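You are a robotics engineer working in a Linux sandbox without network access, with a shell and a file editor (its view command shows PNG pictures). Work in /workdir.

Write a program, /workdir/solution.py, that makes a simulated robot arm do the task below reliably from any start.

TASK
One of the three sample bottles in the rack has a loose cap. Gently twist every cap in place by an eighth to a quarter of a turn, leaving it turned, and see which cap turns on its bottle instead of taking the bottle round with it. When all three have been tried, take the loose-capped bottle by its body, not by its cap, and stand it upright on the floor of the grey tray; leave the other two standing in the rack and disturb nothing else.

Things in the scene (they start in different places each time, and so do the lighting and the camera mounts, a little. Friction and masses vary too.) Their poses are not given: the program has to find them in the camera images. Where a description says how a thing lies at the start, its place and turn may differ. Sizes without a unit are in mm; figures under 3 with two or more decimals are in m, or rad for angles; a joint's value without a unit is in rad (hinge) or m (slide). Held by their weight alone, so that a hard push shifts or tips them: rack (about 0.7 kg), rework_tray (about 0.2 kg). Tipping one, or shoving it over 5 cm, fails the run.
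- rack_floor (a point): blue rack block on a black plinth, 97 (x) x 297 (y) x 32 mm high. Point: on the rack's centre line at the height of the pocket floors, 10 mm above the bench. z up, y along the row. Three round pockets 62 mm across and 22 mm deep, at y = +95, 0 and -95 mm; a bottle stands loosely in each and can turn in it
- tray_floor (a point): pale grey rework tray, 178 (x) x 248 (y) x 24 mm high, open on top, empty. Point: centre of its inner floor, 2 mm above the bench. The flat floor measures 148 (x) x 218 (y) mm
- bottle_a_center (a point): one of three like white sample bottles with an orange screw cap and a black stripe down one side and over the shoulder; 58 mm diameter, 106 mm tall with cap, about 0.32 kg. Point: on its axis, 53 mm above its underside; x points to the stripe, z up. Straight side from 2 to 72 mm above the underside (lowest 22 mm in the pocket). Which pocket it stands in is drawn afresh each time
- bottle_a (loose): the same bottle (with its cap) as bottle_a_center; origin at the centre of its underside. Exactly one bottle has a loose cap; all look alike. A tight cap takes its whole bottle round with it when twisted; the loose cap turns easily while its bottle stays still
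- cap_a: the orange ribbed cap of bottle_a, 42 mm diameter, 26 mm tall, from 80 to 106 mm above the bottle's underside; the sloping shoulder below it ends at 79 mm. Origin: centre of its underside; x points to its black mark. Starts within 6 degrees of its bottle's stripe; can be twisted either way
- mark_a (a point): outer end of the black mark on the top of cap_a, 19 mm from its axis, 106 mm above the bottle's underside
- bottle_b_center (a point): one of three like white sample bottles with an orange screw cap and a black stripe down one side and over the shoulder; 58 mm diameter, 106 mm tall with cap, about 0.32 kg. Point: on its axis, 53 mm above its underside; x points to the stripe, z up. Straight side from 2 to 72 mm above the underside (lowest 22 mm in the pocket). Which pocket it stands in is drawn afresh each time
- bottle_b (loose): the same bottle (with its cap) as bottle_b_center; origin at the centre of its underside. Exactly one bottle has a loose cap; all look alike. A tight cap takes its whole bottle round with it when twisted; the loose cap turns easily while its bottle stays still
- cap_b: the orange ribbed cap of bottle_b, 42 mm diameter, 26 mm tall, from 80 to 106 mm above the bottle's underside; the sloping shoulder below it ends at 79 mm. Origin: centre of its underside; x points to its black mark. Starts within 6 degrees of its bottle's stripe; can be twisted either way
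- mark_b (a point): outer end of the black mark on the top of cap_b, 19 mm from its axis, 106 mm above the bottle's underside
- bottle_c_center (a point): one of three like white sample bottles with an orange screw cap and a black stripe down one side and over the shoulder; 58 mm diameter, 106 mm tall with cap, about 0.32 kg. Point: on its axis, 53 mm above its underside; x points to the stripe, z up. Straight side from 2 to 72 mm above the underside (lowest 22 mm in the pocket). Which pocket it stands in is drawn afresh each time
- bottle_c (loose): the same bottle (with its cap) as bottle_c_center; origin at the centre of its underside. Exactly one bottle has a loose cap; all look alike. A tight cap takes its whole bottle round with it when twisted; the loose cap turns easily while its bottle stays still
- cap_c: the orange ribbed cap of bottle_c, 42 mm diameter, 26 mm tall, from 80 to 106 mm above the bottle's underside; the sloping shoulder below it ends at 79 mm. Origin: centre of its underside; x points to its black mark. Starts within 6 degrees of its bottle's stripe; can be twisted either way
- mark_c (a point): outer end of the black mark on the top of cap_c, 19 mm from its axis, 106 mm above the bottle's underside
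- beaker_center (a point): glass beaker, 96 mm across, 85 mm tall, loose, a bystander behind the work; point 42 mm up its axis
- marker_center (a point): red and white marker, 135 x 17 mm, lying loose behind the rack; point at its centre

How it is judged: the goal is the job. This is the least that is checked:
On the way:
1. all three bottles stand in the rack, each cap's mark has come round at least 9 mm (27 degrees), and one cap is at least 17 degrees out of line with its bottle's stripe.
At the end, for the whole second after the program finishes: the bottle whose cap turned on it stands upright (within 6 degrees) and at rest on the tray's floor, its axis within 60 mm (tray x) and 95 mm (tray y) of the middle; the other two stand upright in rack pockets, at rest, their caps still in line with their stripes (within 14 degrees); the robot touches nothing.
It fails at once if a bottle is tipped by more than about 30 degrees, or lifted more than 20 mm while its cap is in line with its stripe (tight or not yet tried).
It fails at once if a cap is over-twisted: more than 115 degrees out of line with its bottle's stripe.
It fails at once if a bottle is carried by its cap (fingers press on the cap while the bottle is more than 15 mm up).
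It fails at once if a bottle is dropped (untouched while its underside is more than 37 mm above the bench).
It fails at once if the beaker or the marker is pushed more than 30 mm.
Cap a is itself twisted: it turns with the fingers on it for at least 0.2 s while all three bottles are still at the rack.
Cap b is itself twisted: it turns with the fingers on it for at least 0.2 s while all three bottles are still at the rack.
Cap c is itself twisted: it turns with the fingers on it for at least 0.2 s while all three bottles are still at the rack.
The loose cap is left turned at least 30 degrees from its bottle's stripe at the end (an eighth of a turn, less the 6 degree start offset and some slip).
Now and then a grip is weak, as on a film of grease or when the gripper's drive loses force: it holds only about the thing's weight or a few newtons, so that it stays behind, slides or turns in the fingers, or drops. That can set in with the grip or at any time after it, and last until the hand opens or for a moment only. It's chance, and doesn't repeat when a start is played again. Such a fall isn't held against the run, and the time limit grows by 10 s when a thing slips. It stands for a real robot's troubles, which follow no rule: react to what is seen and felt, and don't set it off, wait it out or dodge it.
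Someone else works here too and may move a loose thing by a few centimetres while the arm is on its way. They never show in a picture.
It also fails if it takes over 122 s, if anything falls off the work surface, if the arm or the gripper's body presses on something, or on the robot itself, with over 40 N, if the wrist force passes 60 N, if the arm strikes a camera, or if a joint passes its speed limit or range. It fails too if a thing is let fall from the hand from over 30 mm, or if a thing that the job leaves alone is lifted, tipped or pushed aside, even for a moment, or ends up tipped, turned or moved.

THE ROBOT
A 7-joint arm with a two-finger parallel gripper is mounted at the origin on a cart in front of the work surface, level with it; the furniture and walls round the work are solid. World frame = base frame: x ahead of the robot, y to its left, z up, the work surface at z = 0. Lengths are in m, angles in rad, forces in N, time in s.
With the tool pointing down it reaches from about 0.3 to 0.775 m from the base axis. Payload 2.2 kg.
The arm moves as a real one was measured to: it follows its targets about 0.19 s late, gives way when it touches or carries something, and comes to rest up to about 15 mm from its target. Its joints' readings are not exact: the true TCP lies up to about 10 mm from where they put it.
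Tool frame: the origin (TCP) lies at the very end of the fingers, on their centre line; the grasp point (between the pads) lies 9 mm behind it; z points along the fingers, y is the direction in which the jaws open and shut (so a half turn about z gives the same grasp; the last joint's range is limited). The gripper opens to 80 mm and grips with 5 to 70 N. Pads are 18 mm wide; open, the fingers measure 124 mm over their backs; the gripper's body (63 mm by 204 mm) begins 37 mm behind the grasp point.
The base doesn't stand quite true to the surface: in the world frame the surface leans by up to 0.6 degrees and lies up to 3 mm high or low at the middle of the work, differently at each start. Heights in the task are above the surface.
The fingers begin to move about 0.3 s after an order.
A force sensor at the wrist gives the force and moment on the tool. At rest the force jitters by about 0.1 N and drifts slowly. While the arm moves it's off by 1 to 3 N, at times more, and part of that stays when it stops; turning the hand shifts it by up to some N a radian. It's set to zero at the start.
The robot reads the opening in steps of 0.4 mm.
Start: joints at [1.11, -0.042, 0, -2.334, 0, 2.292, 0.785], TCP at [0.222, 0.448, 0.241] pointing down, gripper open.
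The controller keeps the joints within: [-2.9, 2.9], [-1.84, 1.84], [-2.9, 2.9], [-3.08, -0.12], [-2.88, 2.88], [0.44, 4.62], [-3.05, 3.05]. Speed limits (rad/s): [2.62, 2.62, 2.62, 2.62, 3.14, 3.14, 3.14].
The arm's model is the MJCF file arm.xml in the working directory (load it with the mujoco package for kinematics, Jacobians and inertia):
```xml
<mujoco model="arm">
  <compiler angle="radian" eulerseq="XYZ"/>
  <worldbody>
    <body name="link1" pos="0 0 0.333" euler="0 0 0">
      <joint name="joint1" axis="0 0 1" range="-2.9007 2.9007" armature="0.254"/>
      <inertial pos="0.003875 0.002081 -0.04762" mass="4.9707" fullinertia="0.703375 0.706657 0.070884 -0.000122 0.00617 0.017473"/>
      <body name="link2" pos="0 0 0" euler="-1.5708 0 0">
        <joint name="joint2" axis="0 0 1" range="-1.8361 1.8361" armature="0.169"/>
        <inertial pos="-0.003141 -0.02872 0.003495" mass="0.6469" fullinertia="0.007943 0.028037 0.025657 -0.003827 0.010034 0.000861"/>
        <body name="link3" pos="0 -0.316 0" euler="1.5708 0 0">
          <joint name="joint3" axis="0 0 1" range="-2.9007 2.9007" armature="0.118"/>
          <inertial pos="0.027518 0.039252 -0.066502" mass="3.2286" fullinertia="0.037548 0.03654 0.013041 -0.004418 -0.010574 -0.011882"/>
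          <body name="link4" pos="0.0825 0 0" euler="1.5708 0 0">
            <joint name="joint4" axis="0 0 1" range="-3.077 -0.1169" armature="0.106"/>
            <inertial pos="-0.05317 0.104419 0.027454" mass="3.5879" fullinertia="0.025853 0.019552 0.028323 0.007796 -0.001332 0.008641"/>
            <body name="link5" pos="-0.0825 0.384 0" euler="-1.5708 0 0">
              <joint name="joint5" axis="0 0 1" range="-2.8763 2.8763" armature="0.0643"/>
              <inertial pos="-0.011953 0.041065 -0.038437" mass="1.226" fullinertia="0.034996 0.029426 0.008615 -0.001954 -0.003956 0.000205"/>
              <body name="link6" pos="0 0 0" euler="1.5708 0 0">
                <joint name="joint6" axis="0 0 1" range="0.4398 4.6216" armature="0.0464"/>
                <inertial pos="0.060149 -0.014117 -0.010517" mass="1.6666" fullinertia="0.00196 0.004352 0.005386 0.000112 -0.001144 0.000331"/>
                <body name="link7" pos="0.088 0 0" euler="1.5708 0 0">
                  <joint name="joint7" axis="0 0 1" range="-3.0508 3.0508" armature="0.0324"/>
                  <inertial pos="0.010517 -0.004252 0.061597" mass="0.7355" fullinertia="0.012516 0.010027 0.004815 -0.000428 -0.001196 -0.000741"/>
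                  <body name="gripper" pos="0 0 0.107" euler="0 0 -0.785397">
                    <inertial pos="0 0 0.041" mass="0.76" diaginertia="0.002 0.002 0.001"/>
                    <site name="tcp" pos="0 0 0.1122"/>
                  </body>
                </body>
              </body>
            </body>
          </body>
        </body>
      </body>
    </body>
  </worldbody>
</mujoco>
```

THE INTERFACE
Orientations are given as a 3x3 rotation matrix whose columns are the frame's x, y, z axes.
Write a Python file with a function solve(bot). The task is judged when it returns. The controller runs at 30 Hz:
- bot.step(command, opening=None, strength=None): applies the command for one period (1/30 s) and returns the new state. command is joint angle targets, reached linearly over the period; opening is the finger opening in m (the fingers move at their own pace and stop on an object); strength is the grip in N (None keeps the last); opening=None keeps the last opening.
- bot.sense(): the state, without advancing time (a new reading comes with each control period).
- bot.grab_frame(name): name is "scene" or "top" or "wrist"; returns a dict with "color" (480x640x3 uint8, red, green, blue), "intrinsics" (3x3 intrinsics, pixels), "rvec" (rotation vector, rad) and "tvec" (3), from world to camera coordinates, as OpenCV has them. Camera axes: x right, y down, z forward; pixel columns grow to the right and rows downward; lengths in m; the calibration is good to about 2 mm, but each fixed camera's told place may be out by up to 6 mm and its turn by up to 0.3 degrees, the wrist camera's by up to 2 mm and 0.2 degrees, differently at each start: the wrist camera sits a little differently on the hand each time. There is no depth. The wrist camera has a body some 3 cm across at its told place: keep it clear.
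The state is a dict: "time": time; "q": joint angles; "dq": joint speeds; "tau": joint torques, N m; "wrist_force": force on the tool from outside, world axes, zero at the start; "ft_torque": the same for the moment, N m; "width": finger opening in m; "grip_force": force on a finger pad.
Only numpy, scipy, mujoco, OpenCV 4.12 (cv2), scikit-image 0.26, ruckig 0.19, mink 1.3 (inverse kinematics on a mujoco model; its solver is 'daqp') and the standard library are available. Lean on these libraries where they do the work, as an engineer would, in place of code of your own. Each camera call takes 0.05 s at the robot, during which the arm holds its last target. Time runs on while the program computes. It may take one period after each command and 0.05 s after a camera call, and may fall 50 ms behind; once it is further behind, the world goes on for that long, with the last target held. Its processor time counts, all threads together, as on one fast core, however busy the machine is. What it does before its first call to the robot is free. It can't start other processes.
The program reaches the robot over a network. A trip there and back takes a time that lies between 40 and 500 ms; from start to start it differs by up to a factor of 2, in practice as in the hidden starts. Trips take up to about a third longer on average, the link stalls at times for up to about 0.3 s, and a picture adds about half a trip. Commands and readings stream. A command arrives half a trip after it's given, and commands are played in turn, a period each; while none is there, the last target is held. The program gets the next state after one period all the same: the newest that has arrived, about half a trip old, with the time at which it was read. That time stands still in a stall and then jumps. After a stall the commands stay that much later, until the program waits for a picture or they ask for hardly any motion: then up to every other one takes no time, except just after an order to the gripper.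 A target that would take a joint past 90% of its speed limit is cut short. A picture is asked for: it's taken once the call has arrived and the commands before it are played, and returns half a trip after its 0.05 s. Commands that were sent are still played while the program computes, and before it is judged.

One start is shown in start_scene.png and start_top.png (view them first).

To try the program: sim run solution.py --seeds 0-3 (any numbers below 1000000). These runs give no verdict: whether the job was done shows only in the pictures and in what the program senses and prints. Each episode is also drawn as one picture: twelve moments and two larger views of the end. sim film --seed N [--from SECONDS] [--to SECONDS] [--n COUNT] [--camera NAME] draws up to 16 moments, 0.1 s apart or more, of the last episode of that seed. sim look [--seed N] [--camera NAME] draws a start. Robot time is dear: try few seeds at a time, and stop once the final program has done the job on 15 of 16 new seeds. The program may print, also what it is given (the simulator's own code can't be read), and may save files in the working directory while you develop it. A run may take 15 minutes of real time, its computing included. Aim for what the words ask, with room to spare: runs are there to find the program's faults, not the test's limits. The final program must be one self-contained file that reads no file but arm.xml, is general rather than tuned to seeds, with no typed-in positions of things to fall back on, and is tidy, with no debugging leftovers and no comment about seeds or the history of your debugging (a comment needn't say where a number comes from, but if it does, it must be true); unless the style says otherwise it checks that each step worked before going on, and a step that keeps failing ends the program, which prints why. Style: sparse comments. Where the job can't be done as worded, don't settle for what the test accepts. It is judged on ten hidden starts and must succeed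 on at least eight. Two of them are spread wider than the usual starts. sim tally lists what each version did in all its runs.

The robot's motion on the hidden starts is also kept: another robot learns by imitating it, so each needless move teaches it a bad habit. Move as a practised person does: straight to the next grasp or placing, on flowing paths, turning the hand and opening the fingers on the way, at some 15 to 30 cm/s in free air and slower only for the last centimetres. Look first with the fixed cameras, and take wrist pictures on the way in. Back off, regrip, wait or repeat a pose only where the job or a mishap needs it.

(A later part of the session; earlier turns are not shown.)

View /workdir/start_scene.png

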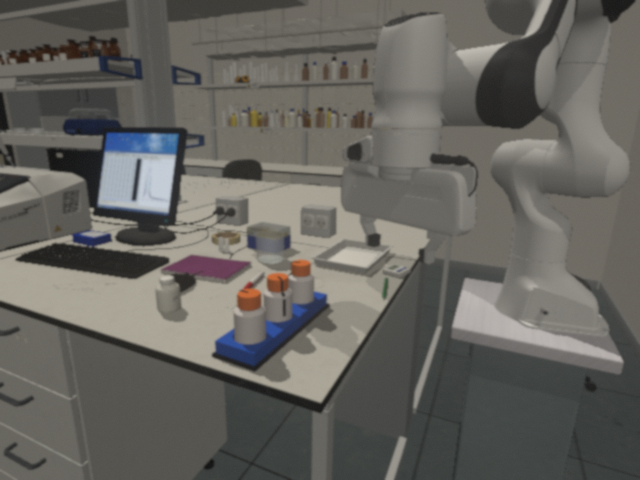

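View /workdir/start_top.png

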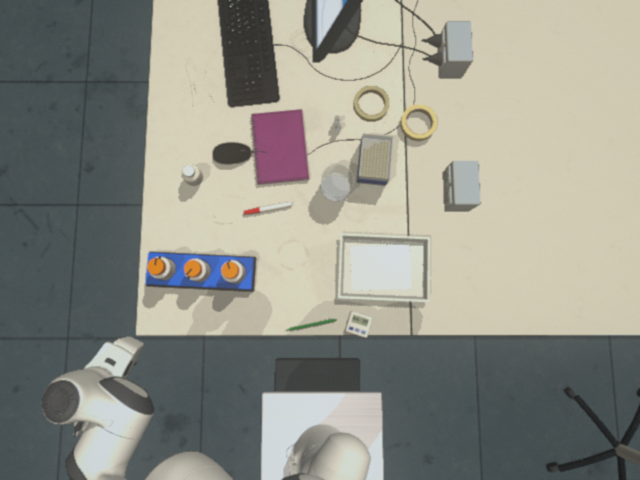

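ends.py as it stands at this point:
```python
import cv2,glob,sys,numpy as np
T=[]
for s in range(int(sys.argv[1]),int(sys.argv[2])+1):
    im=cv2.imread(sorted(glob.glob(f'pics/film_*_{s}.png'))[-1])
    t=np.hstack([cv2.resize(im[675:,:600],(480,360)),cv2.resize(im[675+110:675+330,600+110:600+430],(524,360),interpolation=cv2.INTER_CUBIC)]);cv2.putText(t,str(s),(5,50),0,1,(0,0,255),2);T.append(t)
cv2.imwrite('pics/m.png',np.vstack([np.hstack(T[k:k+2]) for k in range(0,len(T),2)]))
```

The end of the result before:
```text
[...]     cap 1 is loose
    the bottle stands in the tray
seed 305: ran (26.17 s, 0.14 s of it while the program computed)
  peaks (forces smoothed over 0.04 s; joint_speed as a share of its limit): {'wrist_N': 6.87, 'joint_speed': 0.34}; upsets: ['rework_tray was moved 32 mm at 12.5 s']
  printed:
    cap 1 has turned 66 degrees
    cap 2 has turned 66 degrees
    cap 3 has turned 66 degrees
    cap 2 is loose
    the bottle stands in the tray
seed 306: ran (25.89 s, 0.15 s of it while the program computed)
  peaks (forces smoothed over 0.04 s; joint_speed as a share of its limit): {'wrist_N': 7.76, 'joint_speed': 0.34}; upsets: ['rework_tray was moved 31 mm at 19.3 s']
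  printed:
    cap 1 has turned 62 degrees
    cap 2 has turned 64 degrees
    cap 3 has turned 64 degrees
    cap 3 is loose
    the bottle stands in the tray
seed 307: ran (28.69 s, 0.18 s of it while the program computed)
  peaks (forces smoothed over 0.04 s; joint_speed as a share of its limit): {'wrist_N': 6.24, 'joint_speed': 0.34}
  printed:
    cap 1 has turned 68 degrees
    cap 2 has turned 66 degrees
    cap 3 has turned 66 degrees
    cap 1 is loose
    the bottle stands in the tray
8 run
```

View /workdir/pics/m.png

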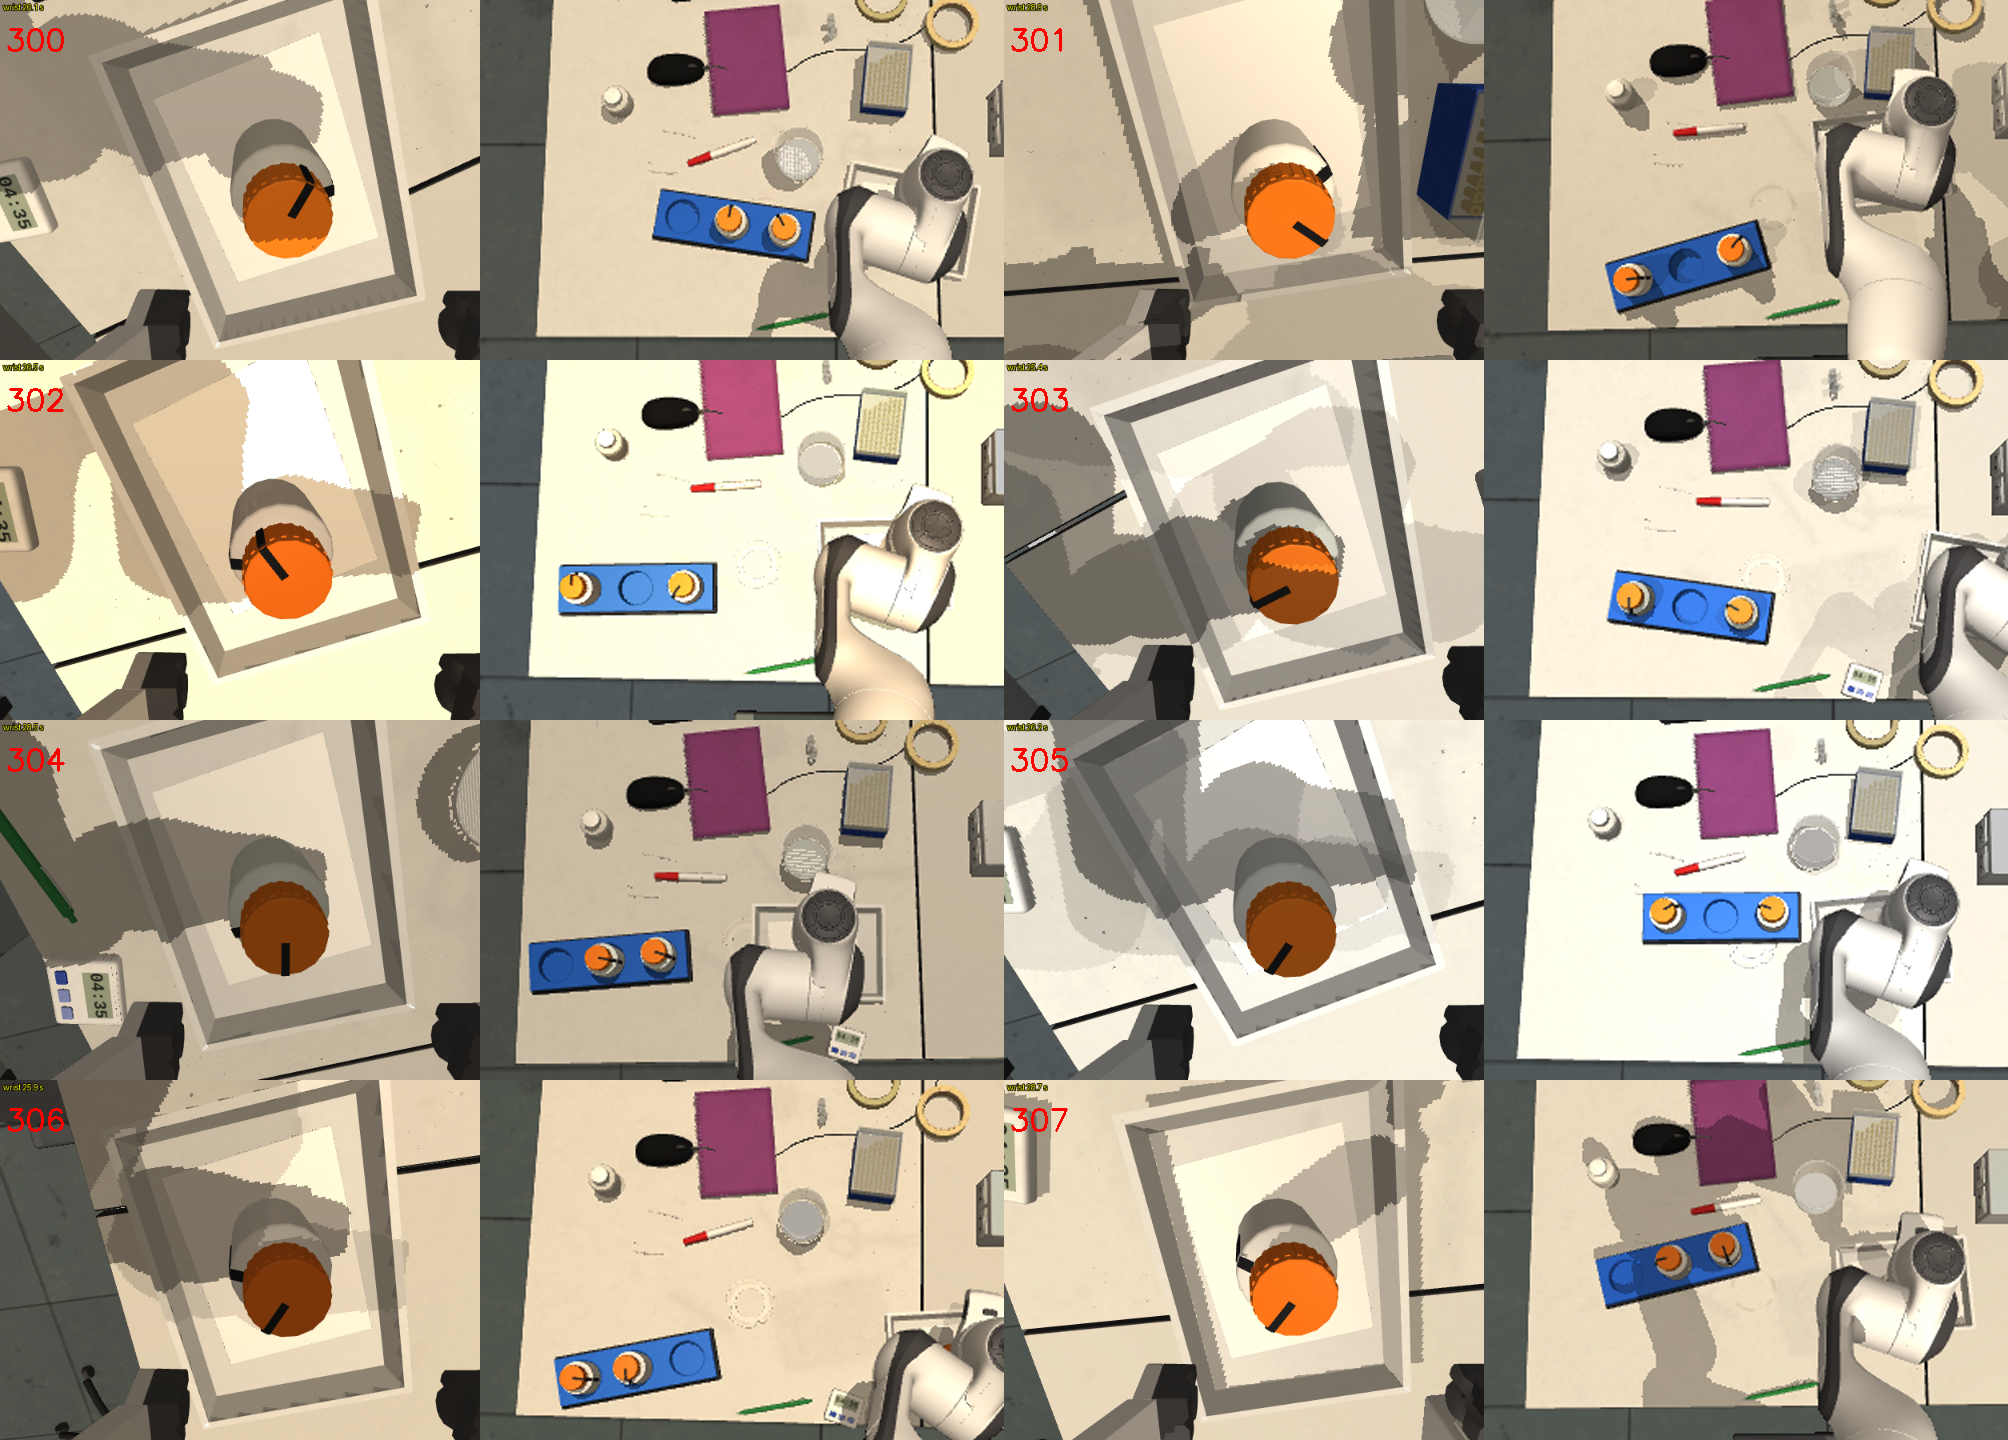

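```bash
cd /workdir; sim run solution.py --seeds 308-315 | grep -v drawn; python ends.py 308 315; sim film --seed 303 --from 6 --to 17 --n 12 --camera wrist; sim film --seed 305 --from 6 --to 17 --n 12 --camera wrist; python -c "
import cv2,numpy as np,glob
cv2.imwrite('pics/m2.png',np.vstack([cv2.imread(glob.glob(f'pics/part_*_{s}.png')[0]) for s in (303,305)]))"
```

View /workdir/pics/m.png

View /workdir/pics/m2.png

```text
seed 308: ran (27.68 s, 0.23 s of it while the program computed)
  peaks (forces smoothed over 0.04 s; joint_speed as a share of its limit): {'wrist_N': 7.49, 'joint_speed': 0.34}; upsets: ['rework_tray was moved 21 mm at 13.9 s']
  printed:
    cap 1 has turned 64 degrees
    cap 2 has turned 66 degrees
    cap 3 has turned 64 degrees
    cap 2 is loose
    the bottle stands in the tray
seed 309: ran (27.89 s, 0.17 s of it while the program computed)
  peaks (forces smoothed over 0.04 s; joint_speed as a share of its limit): {'wrist_N': 10.2, 'joint_speed': 0.34}
  printed:
    cap 1 has turned 64 degrees
    cap 2 has turned 62 degrees
    cap 3 has turned 62 degrees
    cap 2 is loose
    the grip faded: regripping
    the bottle stands in the tray
seed 310: ran (26.77 s, 0.19 s of it while the program computed)
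  peaks (forces smoothed over 0.04 s; joint_speed as a share of its limit): {'wrist_N': 7.08, 'joint_speed': 0.34}
  printed:
    cap 1 has turned 68 degrees
    cap 2 has turned 66 degrees
    cap 3 has turned 64 degrees
    cap 1 is loose
    the bottle stands in the tray
seed 311: ran (25.77 s, 0.21 s of it while the program computed)
  peaks (forces smoothed over 0.04 s; joint_speed as a share of its limit): {'wrist_N': 9.48, 'joint_speed': 0.43}
  printed:
    cap 1 has turned 66 degrees
    cap 2 has turned 64 degrees
    cap 3 has turned 62 degrees
    cap 2 is loose
    the bottle stands in the tray
seed 312: ran (24.88 s, 0.2 s of it while the program computed)
  peaks (forces smoothed over 0.04 s; joint_speed as a share of its limit): {'wrist_N': 8.83, 'joint_speed': 0.34}; upsets: ['rework_tray was moved 31 mm at 19.6 s']
  printed:
    cap 1 has turned 68 degrees
    cap 2 has turned 66 degrees
    cap 3 has turned 64 degrees
    cap 2 is loose
    the bottle stands in the tray
seed 313: ran (24.86 s, 0.19 s of it while the program computed)
  peaks (forces smoothed over 0.04 s; joint_speed as a share of its limit): {'wrist_N': 6.59, 'joint_speed': 0.34}; upsets: ['rework_tray was moved 16 mm at 18.9 s']
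  printed:
    cap 1 has turned 62 degrees
    cap 2 has turned 66 degrees
    cap 3 has turned 64 degrees
    cap 2 is loose
    the bottle stands in the tray
seed 314: ran (24.92 s, 0.19 s of it while the program computed)
  peaks (forces smoothed over 0.04 s; joint_speed as a share of its limit): {'wrist_N': 6.46, 'joint_speed': 0.34}; upsets: ['rework_tray was moved 18 mm at 19.0 s']
  printed:
    cap 1 has turned 62 degrees
    cap 2 has turned 64 degrees
    cap 3 has turned 66 degrees
    cap 3 is loose
    the bottle stands in the tray
seed 315: ran (27.48 s, 0.14 s of it while the program computed)
  peaks (forces smoothed over 0.04 s; joint_speed as a share of its limit): {'wrist_N': 6.3, 'joint_speed': 0.34}
  printed:
    cap 1 has turned 64 degrees
    cap 2 has turned 64 degrees
    cap 3 has turned 64 degrees
    cap 1 is loose
    the bottle stands in the tray
8 run
picture: /workdir/pics/part_4_303.png
picture: /workdir/pics/part_5_305.png
```

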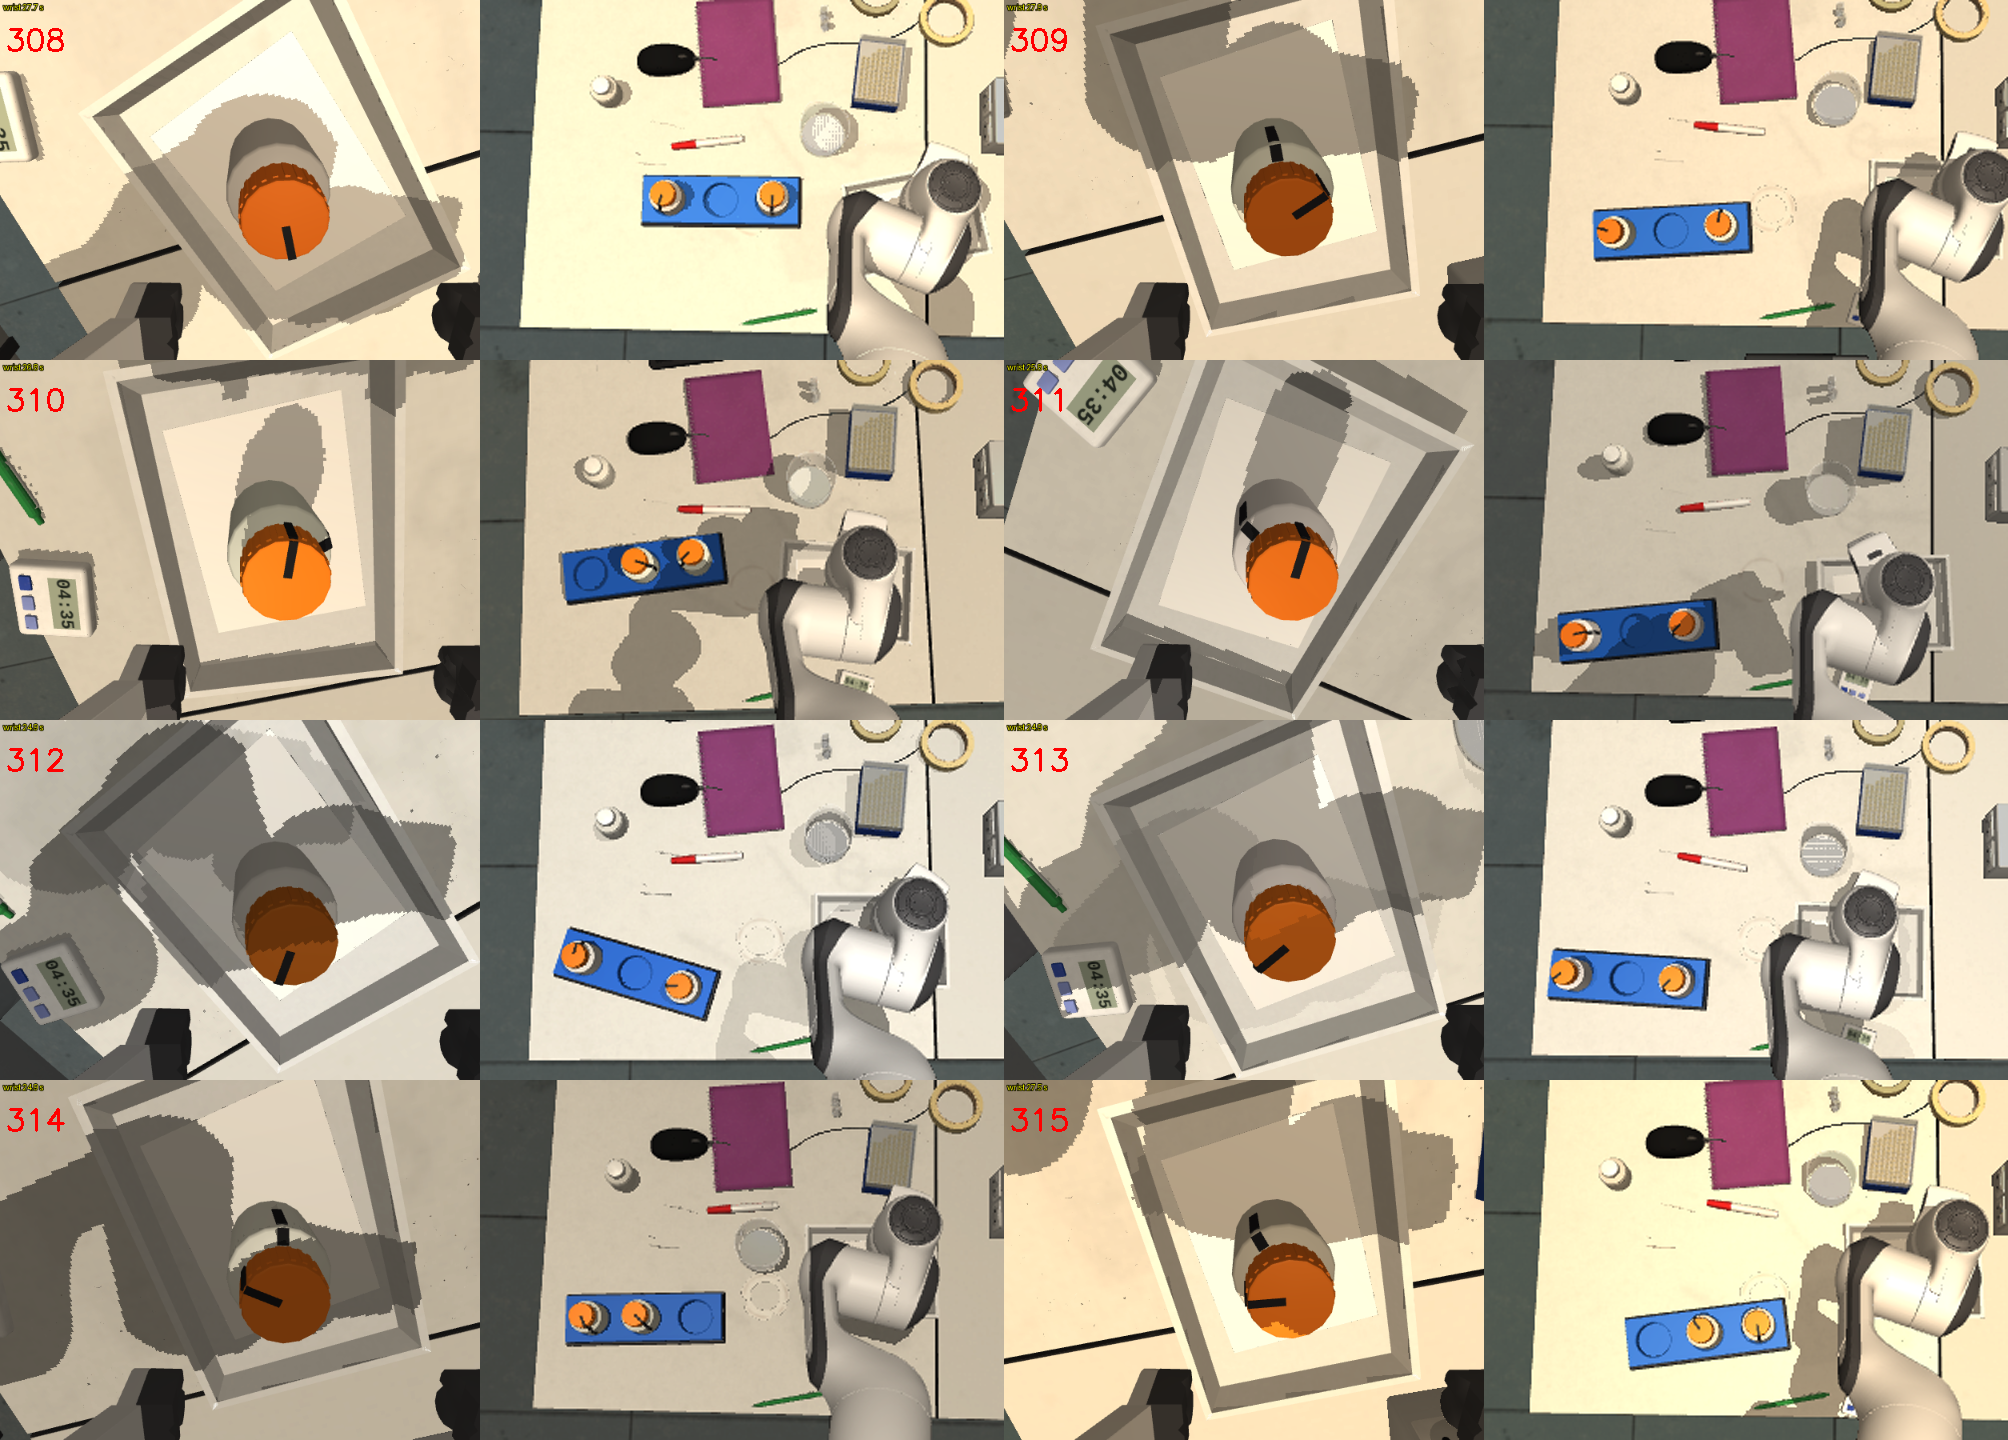

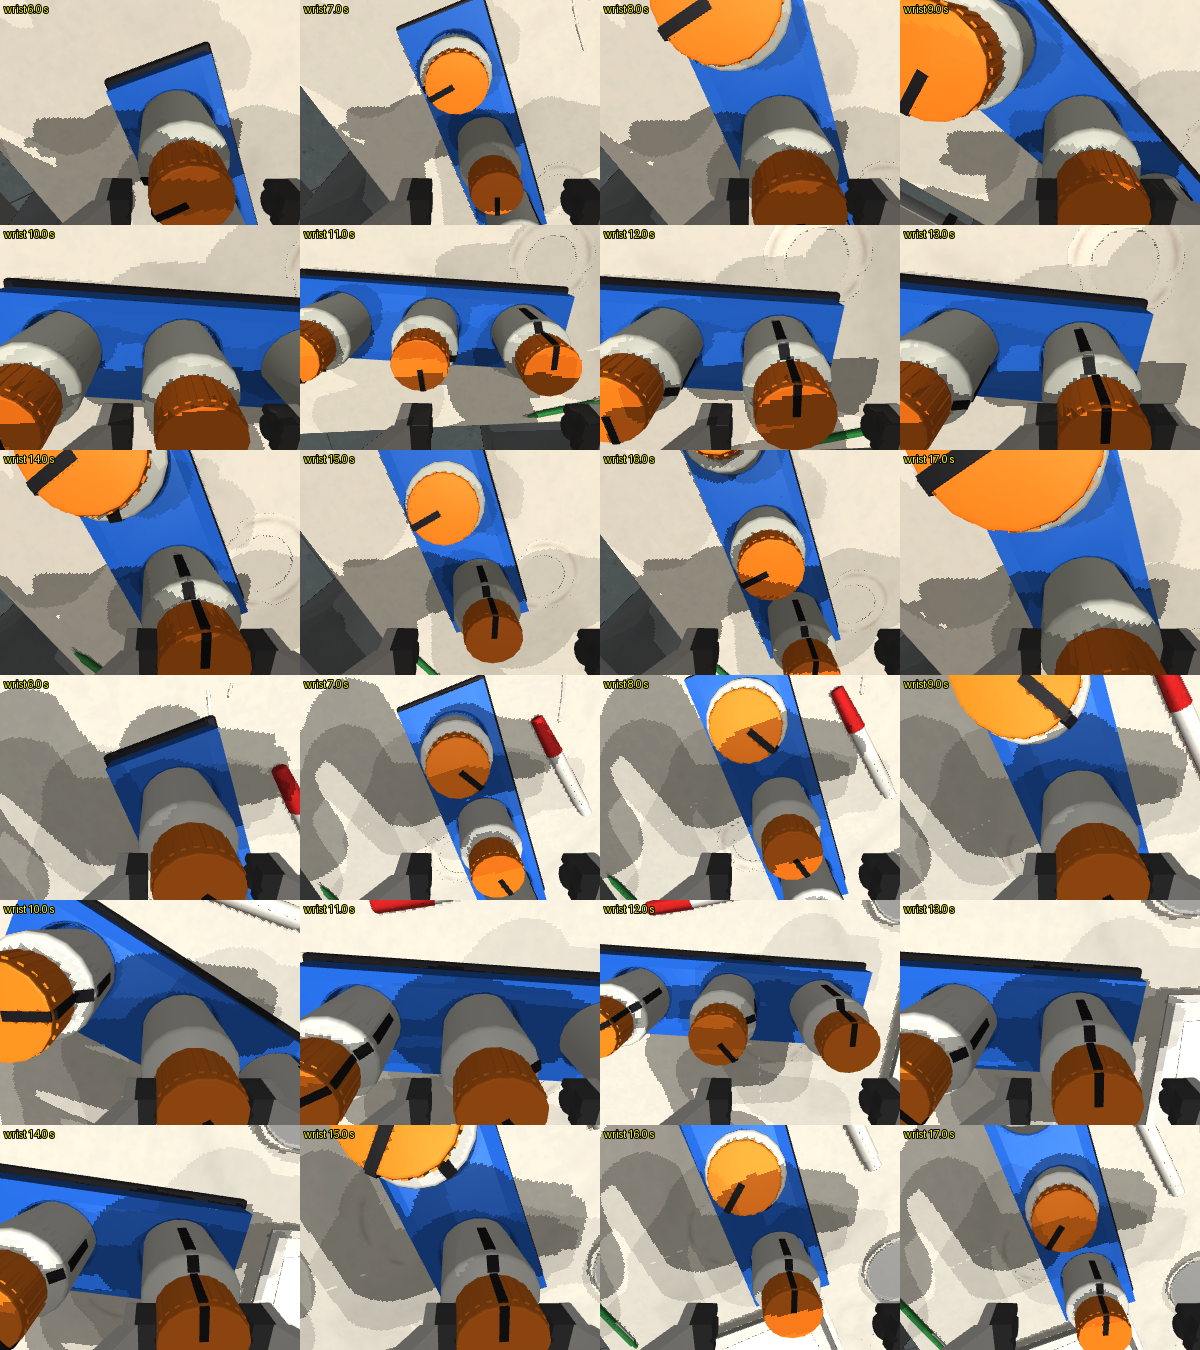

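```bash
cd /workdir; for s in 308 312 313; do sim film --seed $s --from 9.5 --to 15.8 --n 8 --camera wrist; done; python -c "
import cv2,numpy as np,glob
cv2.imwrite('pics/m2.png',np.vstack([cv2.imread(glob.glob(f'pics/part_*_{s}.png')[0]) for s in (308,312,313)]))"; sim tally solution.py | tail -n 15; mkdir -p dev; mv an*.py dev.py dev2.py drop.py fade.py rec.py show*.py ends.py probe.py snap.py d dev/; rm -rf __pycache__; ls; grep -n '#' solution.py
```

View /workdir/pics/m2.png

```text
picture: /workdir/pics/part_6_308.png
picture: /workdir/pics/part_7_312.png
picture: /workdir/pics/part_8_313.png
versions 1-2: 14 runs
version 3, dev.py: 2 runs, on seeds 1-2; peak wrist force 6 N, highest fall 0 mm, largest shift of a thing to be left alone 0 mm
version 4, dev2.py: 3 runs, on seeds 1-3; peak wrist force 8 N, highest fall 0 mm, largest shift of a thing to be left alone 0 mm
version 5, dev.py: 6 runs, on seeds 3-8; peak wrist force 9 N, highest fall 0 mm, largest shift of a thing to be left alone 0 mm
version 6, dev2.py: 1 runs, on seeds 5; peak wrist force 4 N, highest fall 1248 mm, largest shift of a thing to be left alone 0 mm
version 7, dev2.py: 1 runs, on seeds 7; peak wrist force 6 N, highest fall 670 mm, largest shift of a thing to be left alone 0 mm
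version 8, dev2.py: 1 runs, on seeds 1; peak wrist force 5 N, highest fall 31 mm, largest shift of a thing to be left alone 0 mm
version 9, dev2.py: 1 runs, on seeds 7; peak wrist force 6 N, highest fall 31 mm, largest shift of a thing to be left alone 0 mm
version 10, dev.py: 4 runs, on seeds 9-12; peak wrist force 9 N, highest fall 0 mm, largest shift of a thing to be left alone 0 mm
version 11, solution.py: 8 runs, on seeds 100-107; peak wrist force 9 N, highest fall 0 mm, largest shift of a thing to be left alone 0 mm
version 12, dev2.py: 1 runs, on seeds 10; peak wrist force 4 N, highest fall 53 mm, largest shift of a thing to be left alone 0 mm
version 13, solution.py: 8 runs, on seeds 200-207; peak wrist force 9 N, highest fall 0 mm, largest shift of a thing to be left alone 0 mm
version 14, solution.py as it stands: 16 runs, on seeds 300-315; peak wrist force 11 N, highest fall 0 mm, largest shift of a thing to be left alone 0 mm
arm.xml
dev
pics
solution.py
start_scene.png
start_top.png
16:# Bottle heights are measured from its underside.
18:SHOULDER = np.array([(0.0278, 0.0730), (0.0268, 0.0739), (0.0257, 0.0749), (0.0245, 0.0759)])  # radius, height
19:CAP_OUTLINE = ((0.0203, 0.0, 0.0235), (0.0212, 0.003, 0.022))  # core and ribs: radius, depths from the top
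21:TRAY_RIM = (0.089, 0.124, 0.024)  # half sizes, height
24:# Fingertip heights relative to the top of the cap. The palm is 46 mm above the tips.
27:BODY_SHUT = 0.050  # wider than a cap, so a slipping bottle is never caught by its cap
30:GRASP_YAW = np.radians(70)  # from the rack's x axis; keeps the fingers off the neighbours
33:CAMERA_TRIM = np.array([0.0008, 0.0012, 0])  # mean error of the wrist camera's told place, tool frame
36:# The arm as a joint spring plus a spring at the flange, with friction, fitted to logged motion.
291:    # A narrow dip may be the stripe under glare, so it does not count as white.
334:        self.loose = 0  # sightings for, less sightings against
374:        # Twisting in alternate senses saves turning the hand back between caps.
444:                # The stripe is hidden behind the cap: bring the camera round to its side.
```

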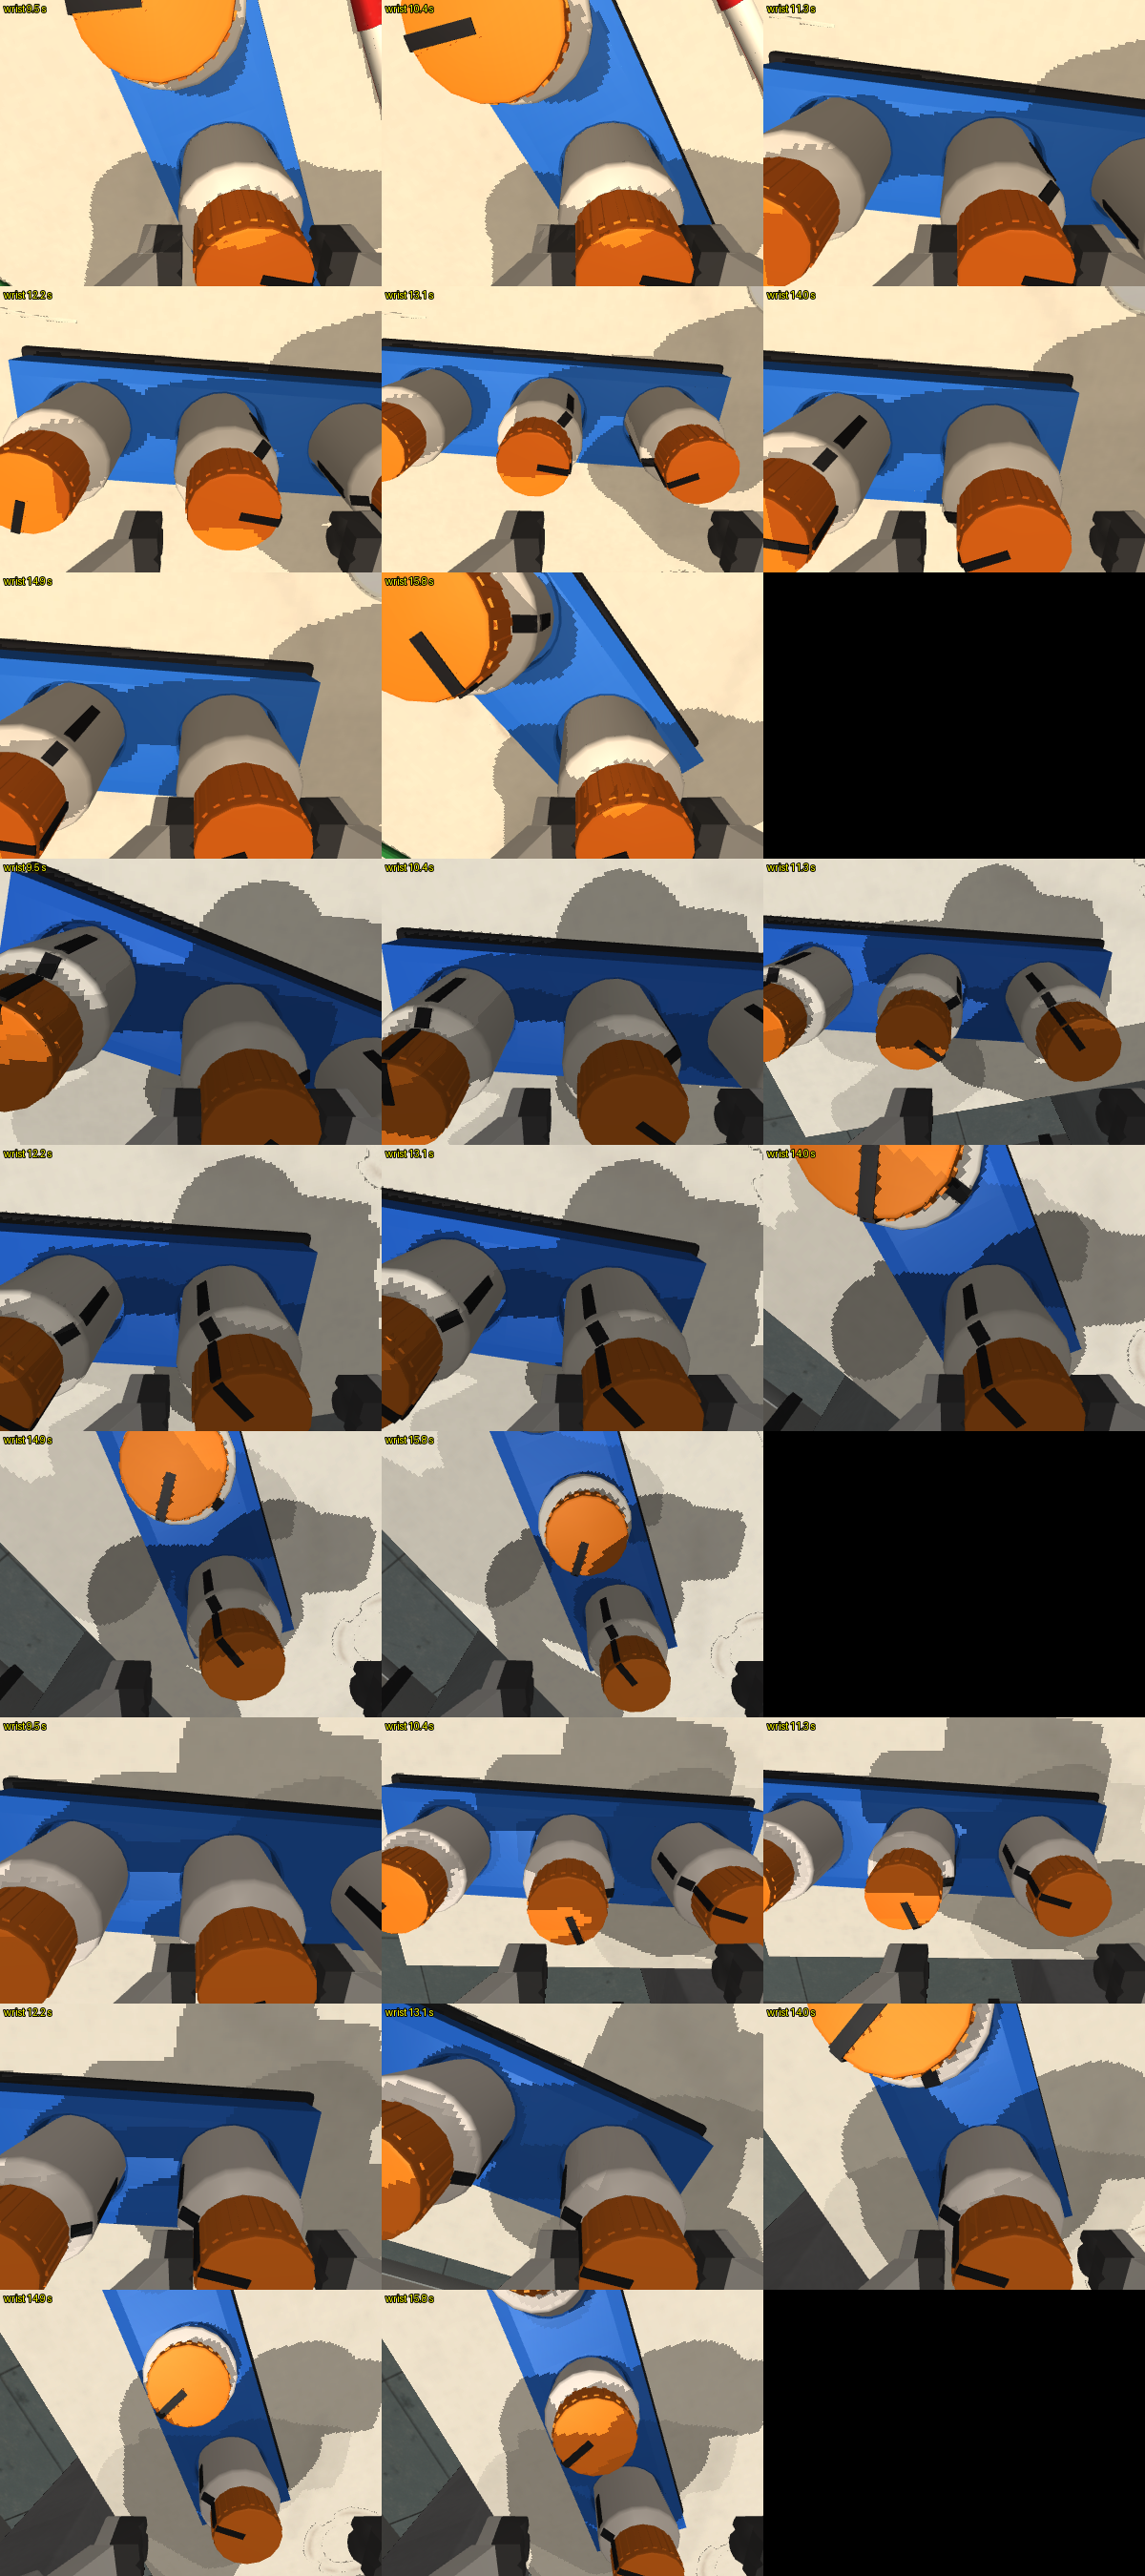

